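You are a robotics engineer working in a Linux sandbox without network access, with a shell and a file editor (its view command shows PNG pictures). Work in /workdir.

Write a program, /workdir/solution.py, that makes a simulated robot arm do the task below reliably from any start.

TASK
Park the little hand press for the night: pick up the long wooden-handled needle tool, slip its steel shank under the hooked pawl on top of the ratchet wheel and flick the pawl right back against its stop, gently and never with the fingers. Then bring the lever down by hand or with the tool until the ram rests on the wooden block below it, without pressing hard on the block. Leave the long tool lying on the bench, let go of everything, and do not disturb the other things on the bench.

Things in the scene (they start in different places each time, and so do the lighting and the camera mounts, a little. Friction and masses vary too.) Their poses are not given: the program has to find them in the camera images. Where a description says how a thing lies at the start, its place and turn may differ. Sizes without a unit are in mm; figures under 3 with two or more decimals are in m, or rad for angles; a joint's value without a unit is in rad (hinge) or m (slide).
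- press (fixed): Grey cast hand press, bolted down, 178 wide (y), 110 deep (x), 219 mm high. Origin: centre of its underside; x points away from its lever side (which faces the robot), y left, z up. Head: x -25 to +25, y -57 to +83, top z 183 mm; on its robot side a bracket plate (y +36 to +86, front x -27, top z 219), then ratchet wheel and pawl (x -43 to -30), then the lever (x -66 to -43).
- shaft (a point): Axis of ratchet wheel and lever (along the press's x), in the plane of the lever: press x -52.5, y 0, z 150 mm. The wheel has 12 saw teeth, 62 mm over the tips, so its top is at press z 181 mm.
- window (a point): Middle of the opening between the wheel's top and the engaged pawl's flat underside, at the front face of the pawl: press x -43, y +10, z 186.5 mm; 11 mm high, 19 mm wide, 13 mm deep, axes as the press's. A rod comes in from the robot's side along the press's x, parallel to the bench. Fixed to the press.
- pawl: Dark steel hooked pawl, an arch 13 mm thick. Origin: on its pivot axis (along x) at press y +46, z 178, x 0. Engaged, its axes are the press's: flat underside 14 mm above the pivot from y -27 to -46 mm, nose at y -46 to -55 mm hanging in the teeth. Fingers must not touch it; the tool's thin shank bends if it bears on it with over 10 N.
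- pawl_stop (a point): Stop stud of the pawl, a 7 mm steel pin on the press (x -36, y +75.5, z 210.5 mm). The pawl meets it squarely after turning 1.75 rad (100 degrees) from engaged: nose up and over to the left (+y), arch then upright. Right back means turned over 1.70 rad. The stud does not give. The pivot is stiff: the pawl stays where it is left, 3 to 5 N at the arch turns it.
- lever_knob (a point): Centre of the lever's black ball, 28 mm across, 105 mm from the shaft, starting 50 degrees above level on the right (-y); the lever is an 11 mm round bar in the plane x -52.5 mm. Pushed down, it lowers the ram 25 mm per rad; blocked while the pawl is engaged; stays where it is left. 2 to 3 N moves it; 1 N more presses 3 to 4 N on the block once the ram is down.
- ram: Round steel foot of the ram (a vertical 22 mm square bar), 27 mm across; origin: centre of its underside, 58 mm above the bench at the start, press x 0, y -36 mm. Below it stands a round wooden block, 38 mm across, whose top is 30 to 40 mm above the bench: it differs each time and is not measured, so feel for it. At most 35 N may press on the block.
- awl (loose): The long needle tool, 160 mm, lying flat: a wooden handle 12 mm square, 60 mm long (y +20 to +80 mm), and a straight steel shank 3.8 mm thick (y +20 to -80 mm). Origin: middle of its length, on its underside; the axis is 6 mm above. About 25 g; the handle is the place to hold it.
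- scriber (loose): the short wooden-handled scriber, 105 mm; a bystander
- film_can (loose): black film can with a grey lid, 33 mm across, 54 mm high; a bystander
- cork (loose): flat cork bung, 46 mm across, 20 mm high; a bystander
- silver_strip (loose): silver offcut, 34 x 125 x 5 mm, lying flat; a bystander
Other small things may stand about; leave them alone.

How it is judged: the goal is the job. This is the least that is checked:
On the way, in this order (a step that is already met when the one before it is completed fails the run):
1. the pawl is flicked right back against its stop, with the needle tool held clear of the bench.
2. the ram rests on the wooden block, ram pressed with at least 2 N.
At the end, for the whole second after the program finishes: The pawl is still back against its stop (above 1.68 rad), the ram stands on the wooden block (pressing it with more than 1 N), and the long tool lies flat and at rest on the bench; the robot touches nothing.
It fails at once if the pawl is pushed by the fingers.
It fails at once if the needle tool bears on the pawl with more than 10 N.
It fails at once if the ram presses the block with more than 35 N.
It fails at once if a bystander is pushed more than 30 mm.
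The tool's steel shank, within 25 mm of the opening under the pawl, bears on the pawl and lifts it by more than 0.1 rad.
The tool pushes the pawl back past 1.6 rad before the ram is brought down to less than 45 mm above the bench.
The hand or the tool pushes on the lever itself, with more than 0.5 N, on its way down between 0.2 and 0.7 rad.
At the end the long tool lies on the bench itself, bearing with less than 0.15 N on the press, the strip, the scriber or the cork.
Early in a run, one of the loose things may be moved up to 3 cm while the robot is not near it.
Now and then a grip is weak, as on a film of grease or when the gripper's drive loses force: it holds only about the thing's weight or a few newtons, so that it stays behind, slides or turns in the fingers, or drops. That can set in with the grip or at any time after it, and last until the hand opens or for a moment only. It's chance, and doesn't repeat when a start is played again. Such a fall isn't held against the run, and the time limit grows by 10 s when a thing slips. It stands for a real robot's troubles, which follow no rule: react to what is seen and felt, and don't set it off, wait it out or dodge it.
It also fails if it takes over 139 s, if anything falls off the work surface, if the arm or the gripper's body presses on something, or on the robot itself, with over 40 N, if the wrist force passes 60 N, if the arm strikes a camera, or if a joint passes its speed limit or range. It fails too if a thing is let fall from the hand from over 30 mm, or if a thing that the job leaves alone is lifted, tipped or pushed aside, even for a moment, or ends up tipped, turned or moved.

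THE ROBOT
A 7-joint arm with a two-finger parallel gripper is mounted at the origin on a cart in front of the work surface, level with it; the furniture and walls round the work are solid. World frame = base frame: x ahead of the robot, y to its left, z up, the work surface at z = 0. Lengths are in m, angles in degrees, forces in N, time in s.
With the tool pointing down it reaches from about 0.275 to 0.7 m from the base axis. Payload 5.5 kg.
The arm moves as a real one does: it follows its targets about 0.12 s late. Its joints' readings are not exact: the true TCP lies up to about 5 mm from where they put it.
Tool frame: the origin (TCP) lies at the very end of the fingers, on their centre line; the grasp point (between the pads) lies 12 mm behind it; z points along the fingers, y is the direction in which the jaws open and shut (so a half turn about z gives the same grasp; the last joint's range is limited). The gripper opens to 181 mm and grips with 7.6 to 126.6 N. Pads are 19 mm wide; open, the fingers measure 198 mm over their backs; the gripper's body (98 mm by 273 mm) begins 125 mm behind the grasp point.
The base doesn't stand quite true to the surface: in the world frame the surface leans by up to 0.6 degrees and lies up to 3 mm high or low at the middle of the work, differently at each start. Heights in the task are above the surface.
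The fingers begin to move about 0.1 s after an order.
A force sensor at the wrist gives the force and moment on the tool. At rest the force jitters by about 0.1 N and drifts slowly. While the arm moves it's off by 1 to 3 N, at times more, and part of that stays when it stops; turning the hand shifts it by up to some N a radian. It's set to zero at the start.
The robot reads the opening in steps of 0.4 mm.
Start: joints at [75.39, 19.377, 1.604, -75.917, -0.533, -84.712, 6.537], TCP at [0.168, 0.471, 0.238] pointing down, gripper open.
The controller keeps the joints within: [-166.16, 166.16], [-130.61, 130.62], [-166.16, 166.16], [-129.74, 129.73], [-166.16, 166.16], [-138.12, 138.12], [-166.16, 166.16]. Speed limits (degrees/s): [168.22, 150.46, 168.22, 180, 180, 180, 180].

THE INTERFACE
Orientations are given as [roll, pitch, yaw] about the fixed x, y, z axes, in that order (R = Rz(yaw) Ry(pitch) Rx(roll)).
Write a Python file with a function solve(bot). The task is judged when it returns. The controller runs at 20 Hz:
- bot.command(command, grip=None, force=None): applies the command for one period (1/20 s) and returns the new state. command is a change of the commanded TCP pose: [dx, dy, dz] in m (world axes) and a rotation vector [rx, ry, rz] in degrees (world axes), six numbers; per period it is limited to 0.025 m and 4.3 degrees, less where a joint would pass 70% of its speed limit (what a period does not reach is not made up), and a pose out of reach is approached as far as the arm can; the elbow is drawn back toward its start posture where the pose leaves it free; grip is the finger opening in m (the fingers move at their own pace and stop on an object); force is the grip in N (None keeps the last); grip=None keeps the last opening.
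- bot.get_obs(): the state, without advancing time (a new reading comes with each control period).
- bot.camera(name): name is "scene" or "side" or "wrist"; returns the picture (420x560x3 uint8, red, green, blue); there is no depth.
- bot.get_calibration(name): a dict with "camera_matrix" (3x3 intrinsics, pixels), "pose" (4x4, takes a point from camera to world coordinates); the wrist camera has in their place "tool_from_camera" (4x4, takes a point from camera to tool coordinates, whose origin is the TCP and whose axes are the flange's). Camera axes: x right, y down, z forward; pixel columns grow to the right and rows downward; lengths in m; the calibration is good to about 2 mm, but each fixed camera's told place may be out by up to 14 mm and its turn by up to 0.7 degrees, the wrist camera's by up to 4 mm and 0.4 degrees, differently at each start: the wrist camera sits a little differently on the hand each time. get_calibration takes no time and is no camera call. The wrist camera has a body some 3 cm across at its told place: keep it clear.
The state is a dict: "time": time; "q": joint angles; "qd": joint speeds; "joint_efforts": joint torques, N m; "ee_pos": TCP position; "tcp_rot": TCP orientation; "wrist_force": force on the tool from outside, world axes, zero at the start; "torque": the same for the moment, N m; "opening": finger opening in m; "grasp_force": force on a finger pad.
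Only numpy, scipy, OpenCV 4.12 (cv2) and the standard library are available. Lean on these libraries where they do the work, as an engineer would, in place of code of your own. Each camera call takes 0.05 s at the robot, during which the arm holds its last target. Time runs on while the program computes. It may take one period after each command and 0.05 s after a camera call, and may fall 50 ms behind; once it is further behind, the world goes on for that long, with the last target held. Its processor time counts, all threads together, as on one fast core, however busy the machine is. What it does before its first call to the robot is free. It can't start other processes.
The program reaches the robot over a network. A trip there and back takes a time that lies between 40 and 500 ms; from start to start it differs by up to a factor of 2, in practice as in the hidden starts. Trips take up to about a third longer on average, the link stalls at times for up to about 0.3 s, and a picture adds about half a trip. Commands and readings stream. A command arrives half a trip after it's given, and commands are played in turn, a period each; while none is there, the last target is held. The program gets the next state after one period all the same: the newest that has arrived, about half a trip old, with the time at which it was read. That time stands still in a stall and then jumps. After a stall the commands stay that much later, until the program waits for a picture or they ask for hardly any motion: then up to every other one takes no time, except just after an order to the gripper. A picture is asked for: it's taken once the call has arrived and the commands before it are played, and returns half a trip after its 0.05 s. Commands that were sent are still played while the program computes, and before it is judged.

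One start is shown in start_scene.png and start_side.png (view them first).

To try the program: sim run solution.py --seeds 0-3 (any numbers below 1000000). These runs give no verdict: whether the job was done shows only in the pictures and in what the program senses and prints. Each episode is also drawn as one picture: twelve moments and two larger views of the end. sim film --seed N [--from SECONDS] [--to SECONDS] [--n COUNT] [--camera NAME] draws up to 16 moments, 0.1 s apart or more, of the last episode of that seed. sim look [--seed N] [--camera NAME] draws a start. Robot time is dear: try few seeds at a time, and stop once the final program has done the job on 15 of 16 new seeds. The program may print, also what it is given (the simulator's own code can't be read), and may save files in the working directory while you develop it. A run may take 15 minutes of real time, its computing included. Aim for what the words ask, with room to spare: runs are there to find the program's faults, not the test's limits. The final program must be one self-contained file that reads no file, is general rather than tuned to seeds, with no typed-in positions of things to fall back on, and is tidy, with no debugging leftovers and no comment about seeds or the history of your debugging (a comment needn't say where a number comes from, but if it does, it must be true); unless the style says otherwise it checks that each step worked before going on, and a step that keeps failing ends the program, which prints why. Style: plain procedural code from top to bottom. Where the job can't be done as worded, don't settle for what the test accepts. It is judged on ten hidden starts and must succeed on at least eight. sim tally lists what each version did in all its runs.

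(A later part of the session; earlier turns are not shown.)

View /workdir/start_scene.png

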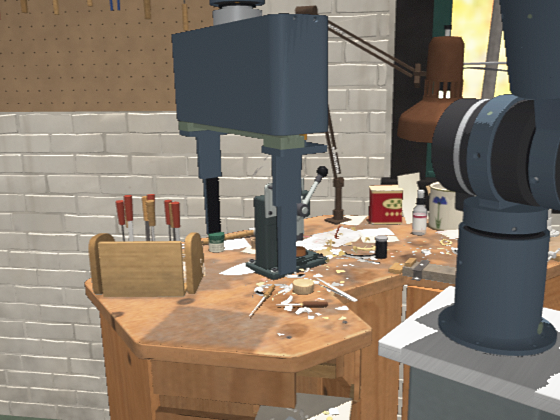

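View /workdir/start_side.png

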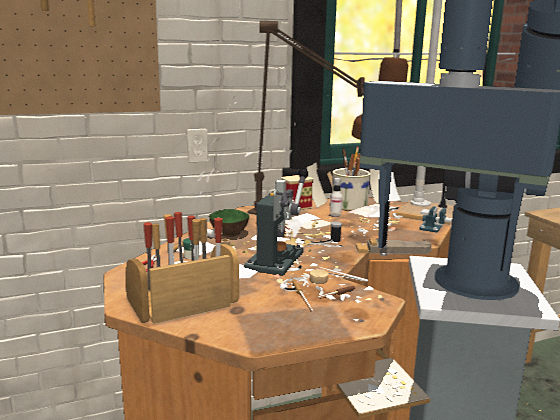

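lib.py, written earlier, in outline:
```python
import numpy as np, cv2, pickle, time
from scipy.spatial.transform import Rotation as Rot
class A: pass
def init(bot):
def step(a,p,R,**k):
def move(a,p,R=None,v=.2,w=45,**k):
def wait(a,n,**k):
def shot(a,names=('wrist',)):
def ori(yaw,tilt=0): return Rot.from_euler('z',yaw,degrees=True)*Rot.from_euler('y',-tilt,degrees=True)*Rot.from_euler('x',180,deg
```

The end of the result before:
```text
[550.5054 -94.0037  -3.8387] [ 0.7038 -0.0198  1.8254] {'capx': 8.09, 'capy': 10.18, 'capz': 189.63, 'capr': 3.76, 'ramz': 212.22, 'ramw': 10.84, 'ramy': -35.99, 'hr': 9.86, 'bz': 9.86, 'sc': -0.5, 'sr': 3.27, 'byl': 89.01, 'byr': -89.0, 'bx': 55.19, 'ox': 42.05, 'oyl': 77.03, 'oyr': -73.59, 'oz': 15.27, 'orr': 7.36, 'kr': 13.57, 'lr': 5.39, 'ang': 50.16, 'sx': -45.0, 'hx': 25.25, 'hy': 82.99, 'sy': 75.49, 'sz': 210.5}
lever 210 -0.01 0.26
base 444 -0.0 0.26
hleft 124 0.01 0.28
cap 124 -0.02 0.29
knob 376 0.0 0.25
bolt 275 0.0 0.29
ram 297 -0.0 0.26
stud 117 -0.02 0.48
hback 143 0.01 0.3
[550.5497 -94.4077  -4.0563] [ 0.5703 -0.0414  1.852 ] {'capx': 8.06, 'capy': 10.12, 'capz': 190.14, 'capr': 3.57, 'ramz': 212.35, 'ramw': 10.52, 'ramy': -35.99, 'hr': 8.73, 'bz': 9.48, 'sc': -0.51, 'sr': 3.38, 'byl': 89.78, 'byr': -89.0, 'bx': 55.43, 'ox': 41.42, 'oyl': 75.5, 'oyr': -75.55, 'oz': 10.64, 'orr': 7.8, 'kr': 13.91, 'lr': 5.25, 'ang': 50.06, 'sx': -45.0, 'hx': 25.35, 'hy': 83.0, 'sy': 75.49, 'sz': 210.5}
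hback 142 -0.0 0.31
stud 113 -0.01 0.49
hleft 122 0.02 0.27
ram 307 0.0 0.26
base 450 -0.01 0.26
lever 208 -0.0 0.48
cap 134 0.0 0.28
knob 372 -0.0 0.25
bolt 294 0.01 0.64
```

```bash
cd /workdir; cat > t.py <<'E'
from lib import *
a=pickle.load(open('d/v_456000.pk','rb'))['shots'];b=pickle.load(open('d/s_456000.pk','rb'))['shots']
rows=[]
for im in (a[0]['im']['wrist'],a[1]['im']['wrist'],b[2]['im']['wrist'],b[1]['im']['wrist']):
    im=im[:305];f=np.log(im.astype('float32')+8)
    g=lambda x,lo,hi:cv2.cvtColor(np.clip((x-lo)/(hi-lo)*255,0,255).astype('uint8'),cv2.COLOR_GRAY2BGR)
    rows.append(np.hstack([im[...,::-1],g(f[...,2]-f[...,0],-1.5,.1),g(f[...,1]*1.6-f[...,2]*.6-f[...,0],-.3,.4)]))
cv2.imwrite('d/m.png',np.vstack(rows))
E
python3 t.py
```

View /workdir/d/m.png

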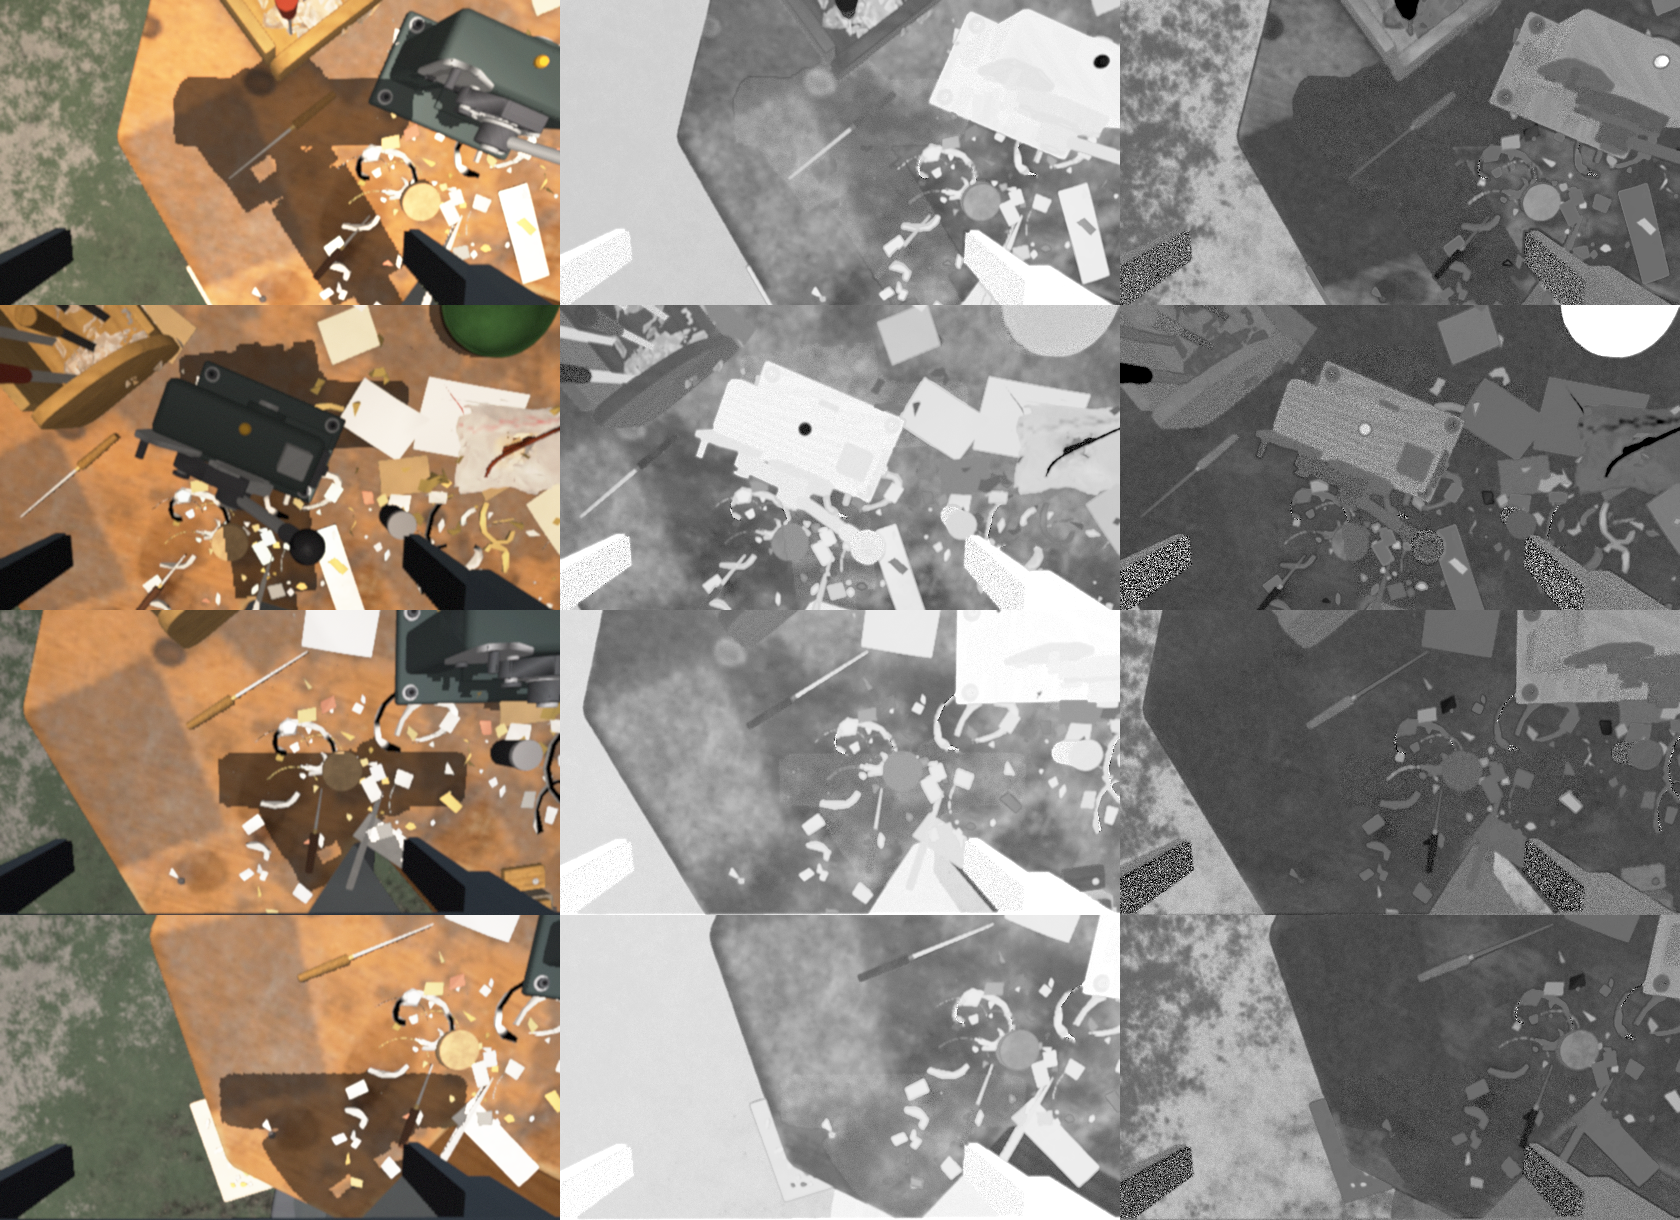

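```bash
cd /workdir; python3 - <<'E'
import pickle,cv2,numpy as np
D=pickle.load(open('/workdir/d/s_456000.pk','rb'))
s=D['shots'][1]['im']
x,C,I,K,P=pickle.load(open('d/ba.pk','rb'))
f=lambda a,x,y:cv2.resize(a[y:y+200,x:x+220,::-1],None,fx=4,fy=4,interpolation=cv2.INTER_CUBIC)
cv2.imwrite('d/m.png',np.vstack([np.hstack([f(s['scene'],50,160),f(s['side'],80,170)]),np.hstack([f(I[22],0,0),f(I[23],0,0)])]))
E
```

View /workdir/d/m.png

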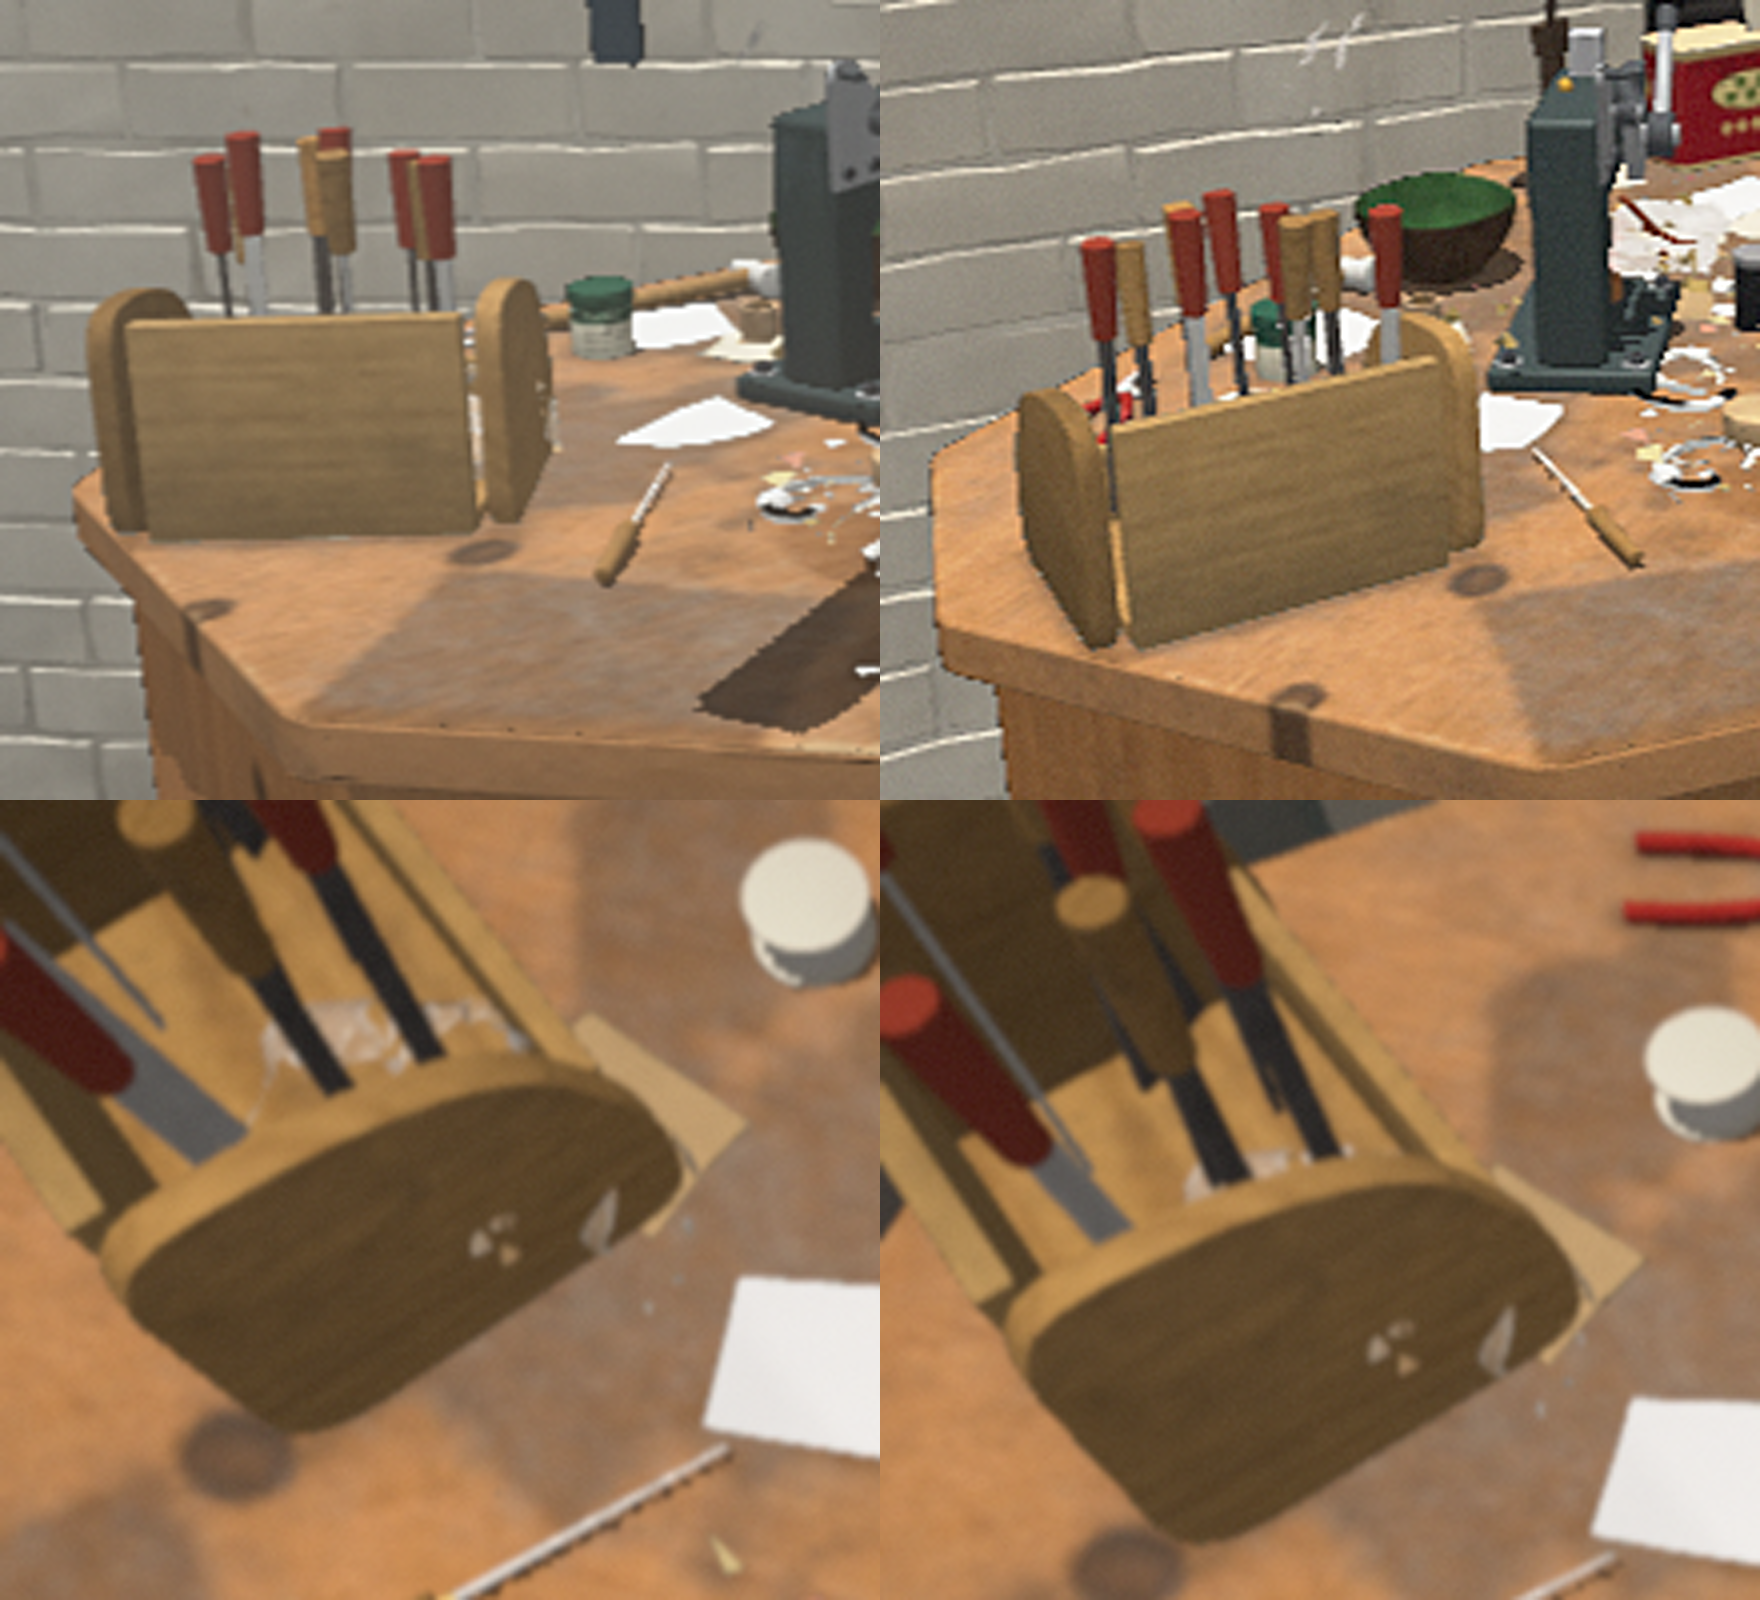

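```bash
cd /workdir; cat > t.py <<'E'
from lib import *
from scipy.optimize import least_squares
D=pickle.load(open('d/s_456000.pk','rb'));c=D['cal']
x,C,I,K,P=pickle.load(open('d/ba.pk','rb'))
def proj(T,p,K):
    c=T[:3,:3].T@(p-T[:3,3]);return (K@c)[:2]/c[2]
for n,a,b,w in [('red1',(435,160),(1385,210),(910,1000)),('red2',(208,158),(1097,242),None),('red3',(243,135),(1185,213),None),('plate',(510,282),(1420,315),(1100,1290)),('corner',(505,520),(1475,545),(1195,1540)),('far',(150,540),(1135,648),None),('benchcorner',(290,725),(1545,770),None)]:
  a=np.array(a)/4+[50,160];b=(np.array(b)-[880,0])/4+[80,170]
  r=least_squares(lambda p:np.r_[proj(c['scene']['pose'],p,c['scene']['camera_matrix'])-a,proj(c['side']['pose'],p,c['side']['camera_matrix'])-b,3*(proj(C[23],p,K)-(np.array(w)-[880,800])/4) if w else []],[.5,0,.1]);print(n,r.x,r.fun)
E
python3 t.py
```

```text
red1 [0.596  0.2196 0.1998] [-8.3027 -1.3121 -0.1164 -7.2097  0.6179  1.3315]
red2 [0.7505 0.23   0.1729] [-0.5119  3.7614 -0.029  -3.606 ]
red3 [0.6949 0.2454 0.196 ] [-0.5059  3.7528 -0.0106 -3.6593]
plate [0.5669 0.2041 0.1272] [-8.8761  1.998   8.0214 -3.1839  0.705  -0.1793]
corner [0.5544 0.2274 0.0074] [-7.225   0.745  -0.0967 -5.068   0.7087  1.279 ]
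far [ 0.7137  0.3191 -0.0152] [-0.6234  4.0404 -0.3153 -3.913 ]
benchcorner [ 0.4835  0.4071 -0.0151] [-0.6229  3.8499 -0.4484 -4.0604]
```

```bash
cd /workdir; cat > core.py <<'E'
import cv2
import numpy as np
from scipy.ndimage import gaussian_filter1d, map_coordinates, maximum_filter
from scipy.optimize import least_squares
from scipy.spatial.transform import Rotation

MM = 0.001
PERIOD = 0.05
SHAFT = np.array([-52.5, 0.0, 150.0])
BRASS_CAP = np.array([8.0, 10.0, 189.6])
LEVER_START = np.radians(50)
AXIS_HEIGHT = 6 * MM
CLEAR_ROWS = 285


class Failure(Exception):
    """A step that cannot be completed; the text says why."""


# ---------------------------------------------------------------- geometry

def frame(rotation, origin):
    pose = np.eye(4)
    pose[:3, :3] = rotation.as_matrix()
    pose[:3, 3] = origin
    return pose


def transform(pose, points):
    return np.asarray(points) @ pose[:3, :3].T + pose[:3, 3]


def heading(yaw):
    return np.array([np.cos(np.radians(yaw)), np.sin(np.radians(yaw)), 0.0])


def yaw_of(vector):
    return np.degrees(np.arctan2(vector[1], vector[0]))


def hand_rotation(yaw, pitch=0.0):
    """Fingers down, tool x along `yaw`; a positive pitch swings the fingertips toward tool x."""
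    return Rotation.from_euler("xyz", [180, -pitch, yaw], degrees=True)


def project(view, points):
    local = transform(np.linalg.inv(view["pose"]), points) @ view["K"].T
    return local[..., :2] / local[..., 2:]


def pixel_to_level(view, pixels, z):
    """Where the rays through `pixels` meet the level plane at height z."""
    pixels = np.atleast_2d(pixels)
    rays = np.c_[pixels, np.ones(len(pixels))] @ np.linalg.inv(view["K"]).T @ view["pose"][:3, :3].T
    eye = view["pose"][:3, 3]
    return eye + rays * (z - eye[2]) / rays[:, 2:]


def sample(image, pixels):
    """Bilinear samples of an image at an (m, n, 2) array of pixel positions."""
    return cv2.remap(image, pixels.astype(np.float32), None, cv2.INTER_LINEAR, borderMode=cv2.BORDER_REPLICATE)


def colour_maps(image):
    """Two log colour ratios that shadows leave alone: steel is high in the first, pale wood in the second."""
    red, green, blue = cv2.split(np.log(image.astype(np.float32) + 8))
    return blue - red, 1.6 * green - 0.6 * blue - red


# ---------------------------------------------------------------- finding the press

def knob_centre(angle, radius=105.0):
    return SHAFT + radius * np.array([0.0, -np.cos(angle), np.sin(angle)])


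def press_outline():
    """Outline samples of the press: point, tangent, rounding radius and outward side, in the press frame."""
    rows = []

    def line(a, b, count, radius, side):
        tangent = np.subtract(b, a) / np.linalg.norm(np.subtract(b, a))
        rows.extend((point, tangent, radius, side) for point in np.linspace(a, b, count))

    def circle(centre, flat_radius, ball_radius, angles):
        rows.extend((centre + flat_radius * heading(a), heading(a + 90), ball_radius, heading(a)) for a in angles)

    circle(knob_centre(LEVER_START), 0, 13.6, range(140, 401, 10))
    circle(BRASS_CAP, 0, 3.8, range(0, 360, 30))
    line([15.4, 25, 173.2], [15.4, 73, 173.2], 10, 9.8, [1, 0, 0])          # head, back edge
    line([15.4, -48, 173.2], [15.4, -25, 173.2], 5, 9.8, [1, 0, 0])
    line([-17, 73.2, 173.2], [17, 73.2, 173.2], 12, 9.8, [0, 1, 0])         # head, left edge
    for s in (1, -1):
        line([10.85 * s, -44, 212.3], [10.85 * s, -28, 212.3], 6, 0, [s, 0, 0])     # top of the ram
        line([-8, 10.85 * s - 36, 212.3], [8, 10.85 * s - 36, 212.3], 6, 0, [0, s, 0])
        line(knob_centre(LEVER_START, 30), knob_centre(LEVER_START, 68), 8, 5.4, [s, 0, 0])
        line([-41, 75.5, 210.5], [-33, 75.5, 210.5], 5, 3.3, [0, s, 0])             # stop stud
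        line([55.2 * s, -81, 10], [55.2 * s, 81, 10], 24, 0, [s, 0, 0])             # base
        line([-48, 89 * s, 10], [48, 89 * s, 10], 14, 0, [0, s, 0])
        for y in (77, -73.6):
            circle(np.array([42 * s, y, 15.3]), 7.4, 0, range(0, 360, 30))          # bolts
    points, tangents, radii, sides = (np.array(column, float) for column in zip(*rows))
    return points * MM, tangents, radii * MM, sides


OUTLINE = press_outline()
PRESS_SOLIDS = MM * np.array([          # boxes that hide parts of the outline
    [[-23, -60, 125], [23, 81, 179]], [[-23, 25, 20], [23, 81, 179]], [[-44, -31, 120], [-25, 55, 200]],
    [[-66, -16, 134], [-44, 16, 166]], [[-29, 36, 165], [-24, 86, 205]], [[-10, -46, 180], [10, -26, 208]]])


def outline_points(view, press):
    """The outline's silhouette points in the press frame, and the camera's place in that frame."""
    points, tangents, radii, sides = OUTLINE
    eye = transform(np.linalg.inv(press), view["pose"][:3, 3])
    normals = np.cross(tangents, points - eye)
    normals *= (np.sign(np.sum(normals * sides, 1)) / np.linalg.norm(normals, axis=1))[:, None]
    return points + radii[:, None] * normals, eye


def outline_edges(view, press, reach):
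    """Search `reach` pixels across each visible outline sample for the strongest edge."""
    points, eye = outline_points(view, press)
    pixels = project(view, transform(press, points))
    along = project(view, transform(press, points + MM * OUTLINE[1])) - pixels
    across = along[:, ::-1] * [-1, 1] / np.linalg.norm(along, axis=1)[:, None]
    hits = (PRESS_SOLIDS - points[:, None, None]) / (eye - points)[:, None, None]
    enter, leave = hits.min(2).max(2), hits.max(2).min(2)
    visible = ~((enter < leave) & (leave > 0)).any(1)
    visible &= (pixels > 3).all(1) & (pixels < [556, 228]).all(1)
    offsets = np.arange(-reach - 1, reach + 1.01, 0.25)
    profiles = sample(view["float"], pixels[:, None] + offsets[:, None] * across[:, None])
    contrast = np.linalg.norm(profiles[:, 8:] - profiles[:, :-8], axis=2)
    best = contrast.argmax(1)
    found = visible & (contrast.max(1) > 10) & (best > 0) & (best < contrast.shape[1] - 1)
    return visible, found, pixels + offsets[4:-4][best, None] * across, across


def fit_press(view, press, reaches=(6, 4, 3, 2, 2)):
    """Refine the press's pose on a picture's edges; also gives the share of the outline that matches."""
    def pose_of(x):
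        return frame(Rotation.from_rotvec(x[3:]), x[:3]) @ np.eye(4) if False else \
            start @ frame(Rotation.from_rotvec(x[3:]), x[:3])

    def misfit(x):
        pose = pose_of(x)
        pixels = project(view, transform(pose, outline_points(view, pose)[0]))
        return np.sum((pixels - edges) * across, 1)[found]

    def residuals(x):
        return np.r_[np.arcsinh(misfit(x) / softness) * softness, 0.5 * x / [0.02, 0.02, 0.01, 0.006, 0.006, 0.1]]

    start, x = press, np.zeros(6)
    for reach in reaches:
        visible, found, edges, across = outline_edges(view, pose_of(x), reach)
        softness = reach / 5
        x = least_squares(residuals, x, x_scale=[1, 1, 1, 5, 5, 5], max_nfev=8).x
    return pose_of(x), np.sum(np.abs(misfit(x)) < 0.8) / max(visible.sum(), 80)


def find_press(view):
    """Try the outline round each brass-coloured spot on grey; returns the best pose and its match."""
    grey = colour_maps(view["image"])[0][:228]
    ring = cv2.circle(np.zeros((23, 23), np.uint8), (11, 11), 10, 1)
    smooth = cv2.GaussianBlur(grey, (0, 0), 1.5)
    spot = cv2.erode(smooth, ring) - cv2.GaussianBlur(grey, (0, 0), 2.5)
    rows, columns = np.nonzero((spot == maximum_filter(spot, 15)) & (spot > 0.2))
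    guesses = []
    for i in np.argsort(-spot[rows, columns])[:3]:
        cap = pixel_to_level(view, [columns[i], rows[i]], BRASS_CAP[2] * MM)[0]
        for yaw in range(-60, 61, 2):
            turn = Rotation.from_euler("z", yaw, degrees=True)
            pose = frame(turn, cap - turn.apply(BRASS_CAP * MM))
            guesses.append((outline_edges(view, pose, 3)[1].sum(), pose))
    guesses.sort(key=lambda guess: -guess[0])
    fits = [fit_press(view, pose) for _, pose in guesses[:3]]
    return max(fits, key=lambda fit: fit[1], default=(None, 0.0))


# ---------------------------------------------------------------- finding the awl

def plan_view(view, image, centre, yaw, half_length, half_width, step):
    """Resample an image on a level grid through `centre`; columns run along `yaw`, rows to its left."""
    origin = centre - half_length * heading(yaw) - half_width * heading(yaw + 90)
    grid = np.c_[step * heading(yaw), step * heading(yaw + 90), origin - view["pose"][:3, 3]]
    homography = view["K"] @ view["pose"][:3, :3].T @ grid
    size = (round(2 * half_length / step) + 1, round(2 * half_width / step) + 1)
    return cv2.warpPerspective(image, homography, size, flags=cv2.INTER_LINEAR | cv2.WARP_INVERSE_MAP,
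                               borderMode=cv2.BORDER_REPLICATE)


def ridge(image, gap):
    """How far each pixel stands above both its neighbours `gap` rows away."""
    return image - np.maximum(np.roll(image, gap, 0), np.roll(image, -gap, 0))


def find_awl(view, centre, radius, yaws):
    """Best match for a steel line in line with a wooden bar: score (0 to 1), its middle and the tip's bearing."""
    step = 1.5 * MM
    maps = cv2.merge([m[:CLEAR_ROWS + 15] for m in colour_maps(view["image"])])
    best = (0.0, centre, 0.0)
    for yaw in yaws:
        grey, yellow = cv2.split(cv2.blur(plan_view(view, maps, centre, yaw, radius, radius, step), (5, 1)))
        steel = np.clip(ridge(grey, 3) / 0.12, 0, 1)
        wood = np.clip(np.maximum(ridge(cv2.blur(yellow, (1, 3)), 6) / 0.06, -0.5), -0.5, 1)
        wood = np.maximum(wood, 0.7 * np.clip(ridge(-cv2.blur(grey, (1, 3)), 6) / 0.1, 0, 1) * (wood > -0.4))
        shank, handle = cv2.blur(steel, (61, 1)), cv2.blur(wood - steel, (35, 1))
        for sign in (1, -1):
            score = np.roll(shank, -21 * sign, 1) * (0.4 + 0.6 * np.roll(handle, 34 * sign, 1))
            _, peak, _, (column, row) = cv2.minMaxLoc(score)
            if peak > best[0]:
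                middle = centre + (column * step - radius) * heading(yaw) + (row * step - radius) * heading(yaw + 90)
                best = (peak, middle, yaw if sign > 0 else yaw + 180)
    return best
E
sed -i 's/        return frame(Rotation.from_rotvec(x\[3:\]), x\[:3\]) @ np.eye(4) if False else \\/        return start @ frame(Rotation.from_rotvec(x[3:]), x[:3])/; /^            start @ frame/d' core.py
cat > t.py <<'E'
from core import *
import pickle,time
np.set_printoptions(precision=4,suppress=True,linewidth=150)
def V(f,i):
    D=pickle.load(open(f,'rb'));s=D['shots'][i];c=D['cal']['wrist'];im=s['im']['wrist']
    return dict(image=im,float=im.astype('float32'),K=c['camera_matrix'],pose=frame(Rotation.from_euler('xyz',s['o']['tcp_rot'],degrees=True),s['o']['ee_pos'])@c['tool_from_camera'])
for f,i in [('v',1),('s',3),('s',4),('m',0),('m',1),('m',3),('m',4),('m',5),('m',6),('m',7),('m',13),('m',14)]:
    t=time.process_time();p,q=find_press(V(f'd/{f}_456000.pk',i));print(f,i,q,transform(p,[-.043,.01,.1865]),Rotation.from_matrix(p[:3,:3]).as_euler('xyz',degrees=True),time.process_time()-t)
for f,i in [('v',0),('v',1),('s',1),('s',2),('s',3),('m',0),('m',9)]:
    t=time.process_time();print(f,i,find_awl(V(f'd/{f}_456000.pk',i),np.array([.44,.2,.006]),.27,range(0,180,2)),time.process_time()-t)
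E
OMP_NUM_THREADS=1 python3 t.py
```

```text
v 1 0.7470588235294118 [0.5027 0.0442 0.1908] [  0.6223  -0.3546 -22.3328] 0.28437671000000003
s 3 0.8716577540106952 [ 0.5036 -0.0884  0.1912] [ 0.808  -0.2743  1.7784] 0.17582925900000002
s 4 0.7912087912087912 [ 0.5023 -0.0865  0.1878] [0.6966 0.2554 2.0993] 0.27455724999999986
m 0 0.8823529411764706 [ 0.5018 -0.0874  0.1896] [ 0.8147 -0.0557  1.8891] 0.2756727699999999
m 1 0.9 [ 0.5022 -0.087   0.1892] [ 0.9058 -0.0342  1.915 ] 0.27876729
m 3 0.8823529411764706 [ 0.5028 -0.0869  0.1902] [ 0.841  -0.1538  1.974 ] 0.28624141000000014
m 4 0.8538011695906432 [ 0.5024 -0.0868  0.1891] [0.9255 0.0071 1.9788] 0.2860814999999999
m 5 0.9235294117647059 [ 0.5025 -0.086   0.1889] [ 0.9612 -0.0616  2.0941] 0.28423247000000007
m 6 0.8636363636363636 [ 0.5026 -0.0869  0.1898] [ 0.9494 -0.0983  1.9548] 0.2747995000000003
m 7 0.9 [ 0.5016 -0.0865  0.1887] [0.9203 0.0184 1.9762] 0.2694666400000001
m 13 0.65 [ 0.5042 -0.0867  0.1893] [1.1103 0.5772 1.5903] 0.26808071
m 14 0.5220588235294118 [ 0.5047 -0.0821  0.1986] [-0.3179  0.8033  1.4738] 0.1863810400000001
v 0 (0.9832601547241211, array([0.4813, 0.2227, 0.006 ]), 128) 0.3308875200000001
v 1 (1.0, array([0.4884, 0.255 , 0.006 ]), 128) 0.31842925000000033
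s 1 (1.0, array([0.5026, 0.1755, 0.006 ]), 300) 0.3159187499999998
s 2 (1.0, array([0.5066, 0.1657, 0.006 ]), 300) 0.3554646080000001
s 3 (1.0, array([0.5073, 0.1644, 0.006 ]), 300) 0.3278979799999995
m 0 (1.0, array([ 0.1946, -0.0787,  0.006 ]), 182) 0.32954377999999984
m 9 (0.6607797741889954, array([ 0.2416, -0.0568,  0.006 ]), 176) 0.3427614100000005
```

```bash
cd /workdir; sed -i 's/flags=cv2.INTER_LINEAR | cv2.WARP_INVERSE_MAP,$/flags=cv2.INTER_LINEAR | cv2.WARP_INVERSE_MAP)/; /^                               borderMode=cv2.BORDER_REPLICATE)/d' core.py
cat > motion.py <<'E'


# ---------------------------------------------------------------- moving and looking

def connect(bot):
    """The arm's record: the commanded pose, the latest reading and the wrist camera's mount."""
    state = bot.get_obs()
    camera = bot.get_calibration("wrist")
    return {"bot": bot, "state": state, "position": np.array(state["ee_pos"]), "yaw": state["tcp_rot"][2],
            "pitch": 0.0, "K": np.array(camera["camera_matrix"]), "mount": np.array(camera["tool_from_camera"])}


def command(arm, position, yaw=None, pitch=None, **gripper):
    """Send one period's step to the given pose."""
    yaw = arm["yaw"] if yaw is None else yaw
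    pitch = arm["pitch"] if pitch is None else pitch
    turn = hand_rotation(yaw, pitch) * hand_rotation(arm["yaw"], arm["pitch"]).inv()
    arm["state"] = arm["bot"].command([*(position - arm["position"]), *turn.as_rotvec(degrees=True)], **gripper)
    arm.update(position=np.array(position), yaw=yaw, pitch=pitch)


def hold(arm, seconds, **gripper):
    for _ in range(round(seconds / PERIOD)):
        command(arm, arm["position"], **gripper)


def move(arm, position, yaw=None, pitch=None, speed=0.3, **gripper):
    """Straight move that eases in and out; `speed` is its top speed."""
    start = np.r_[arm["position"], arm["yaw"], arm["pitch"]]
    change = np.r_[position, arm["yaw"] if yaw is None else yaw, arm["pitch"] if pitch is None else pitch] - start
    distance, angle = np.linalg.norm(change[:3]), np.linalg.norm(change[3:])
    ramp = 0.5 if distance > 0.03 or angle > 10 else 0.2
    count = int(max(distance / speed, angle / 78, ramp / 2) / PERIOD) + 1
    pace = np.convolve(np.ones(count), np.hanning(round(ramp / PERIOD) + 2)[1:-1])
    for share in np.cumsum(pace) / pace.sum():
        pose = start + share * change
        command(arm, pose[:3], pose[3], pose[4], **gripper)


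def look(arm):
    """Let the arm come to rest and take a wrist picture, with the camera's pose."""
    hold(arm, 0.4)
    image = arm["bot"].camera("wrist")
    hold(arm, PERIOD)
    hand = frame(Rotation.from_euler("xyz", arm["state"]["tcp_rot"], degrees=True), arm["state"]["ee_pos"])
    return {"image": image, "float": image.astype(np.float32), "K": arm["K"], "hand": hand,
            "pose": hand @ arm["mount"]}
E
cat > wrap.py <<'E'

import pickle as _pk, traceback as _tb, sys as _sys
np.set_printoptions(precision=4,suppress=True,linewidth=170)
_solve=solve
class _Bot:
    def __init__(s,b):
        s.b=b;s.log=[];s.pics=[];s.cal=b.get_calibration('wrist');s.c=np.array(b.get_obs()['ee_pos']);s.g=None
        s.id=int(abs(b.get_calibration('scene')['pose'][0,3])*1e7)%100000;print('id',s.id)
    def get_obs(s):return s.b.get_obs()
    def get_calibration(s,n):return s.b.get_calibration(n)
    def command(s,c,**k):
        o=s.b.command(c,**k);s.c=s.c+np.array(c[:3]);s.log.append(dict(o,cp=s.c,fn=[f.name for f in _tb.StackSummary.extract(_tb.walk_stack(None),limit=4,lookup_lines=False)]));return o
    def camera(s,n):
        im=s.b.camera(n);s.pics.append((len(s.log),n,im));return im
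    def save(s):_pk.dump(dict(log=s.log,pics=s.pics,cal=s.cal),open(f'/workdir/d/r_{s.id}.pk','wb'))
def solve(bot):
    b=_Bot(bot)
    try:_solve(b)
    finally:b.save()
E
cat > e1.py <<'E'

def solve(bot):
    arm=connect(bot)
    move(arm,[.43,.23,.32],80);v=look(arm)
    sc,mid,yaw=find_awl(v,np.array([.44,.23,.006]),.24,range(0,180,2));print(sc,mid,yaw)
    move(arm,[.49,0.01,.33],0);v=look(arm);press,q=find_press(v);print(q,press[:3,3])
    az=yaw_of(mid)+5.5;yaw=az-((az-yaw+180)%360-180)
    move(arm,np.r_[mid[:2],.3],yaw);move(arm,np.r_[(mid-.032*heading(yaw))[:2],.08]);v=look(arm)
    sc,mid,y2=find_awl(v,mid,.125,np.arange(yaw-20,yaw+20,.5));print(sc,mid,y2)
    g=mid-.032*heading(y2)
    move(arm,np.r_[g[:2],.08],y2,grip=.04);look(arm);move(arm,np.r_[g[:2],.008],speed=.1);look(arm)
    f0=arm['state']['wrist_force'].copy()
    for i in range(40):
        move(arm,arm['position']-[0,0,.0005]);hold(arm,.6);df=arm['state']['wrist_force']-f0;print(arm['position'][2],arm['state']['ee_pos'][2],df)
        if df[2]>8:break
    move(arm,arm['position']+[0,0,.003]);hold(arm,1.5,grip=0,force=80);look(arm);print(arm['state'])
    move(arm,np.r_[g[:2],.26]);look(arm)
    py=yaw_of(press[:3,0]);move(arm,transform(press,[-.12,.01,.26]),py);move(arm,transform(press,[-.095,.01,.225]));v=look(arm);press,q=fit_press(v,press);print(q,press[:3,3])
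    move(arm,transform(press,[-.165,.01,.225]));move(arm,transform(press,[-.165,.01,.184]));look(arm)
E
cat core.py motion.py e1.py wrap.py > p1.py; sim run p1.py --seeds 0
```

```text
seed 0: stopped at 8.17 s: the force at the wrist passed 60 N (8.17 s, 0.49 s of it while the program computed)
  peaks (forces smoothed over 0.04 s; joint_speed as a share of its limit): {'wrist_N': 117.56, 'joint_speed': 0.53}
  printed:
    id 58102
    1.0 [0.5057 0.1762 0.006 ] 300
    0.8279569892473119 [ 0.5472 -0.0925  0.005 ]
seed 0 drawn, picture: /workdir/pics/film_17_0.png
1 run
```

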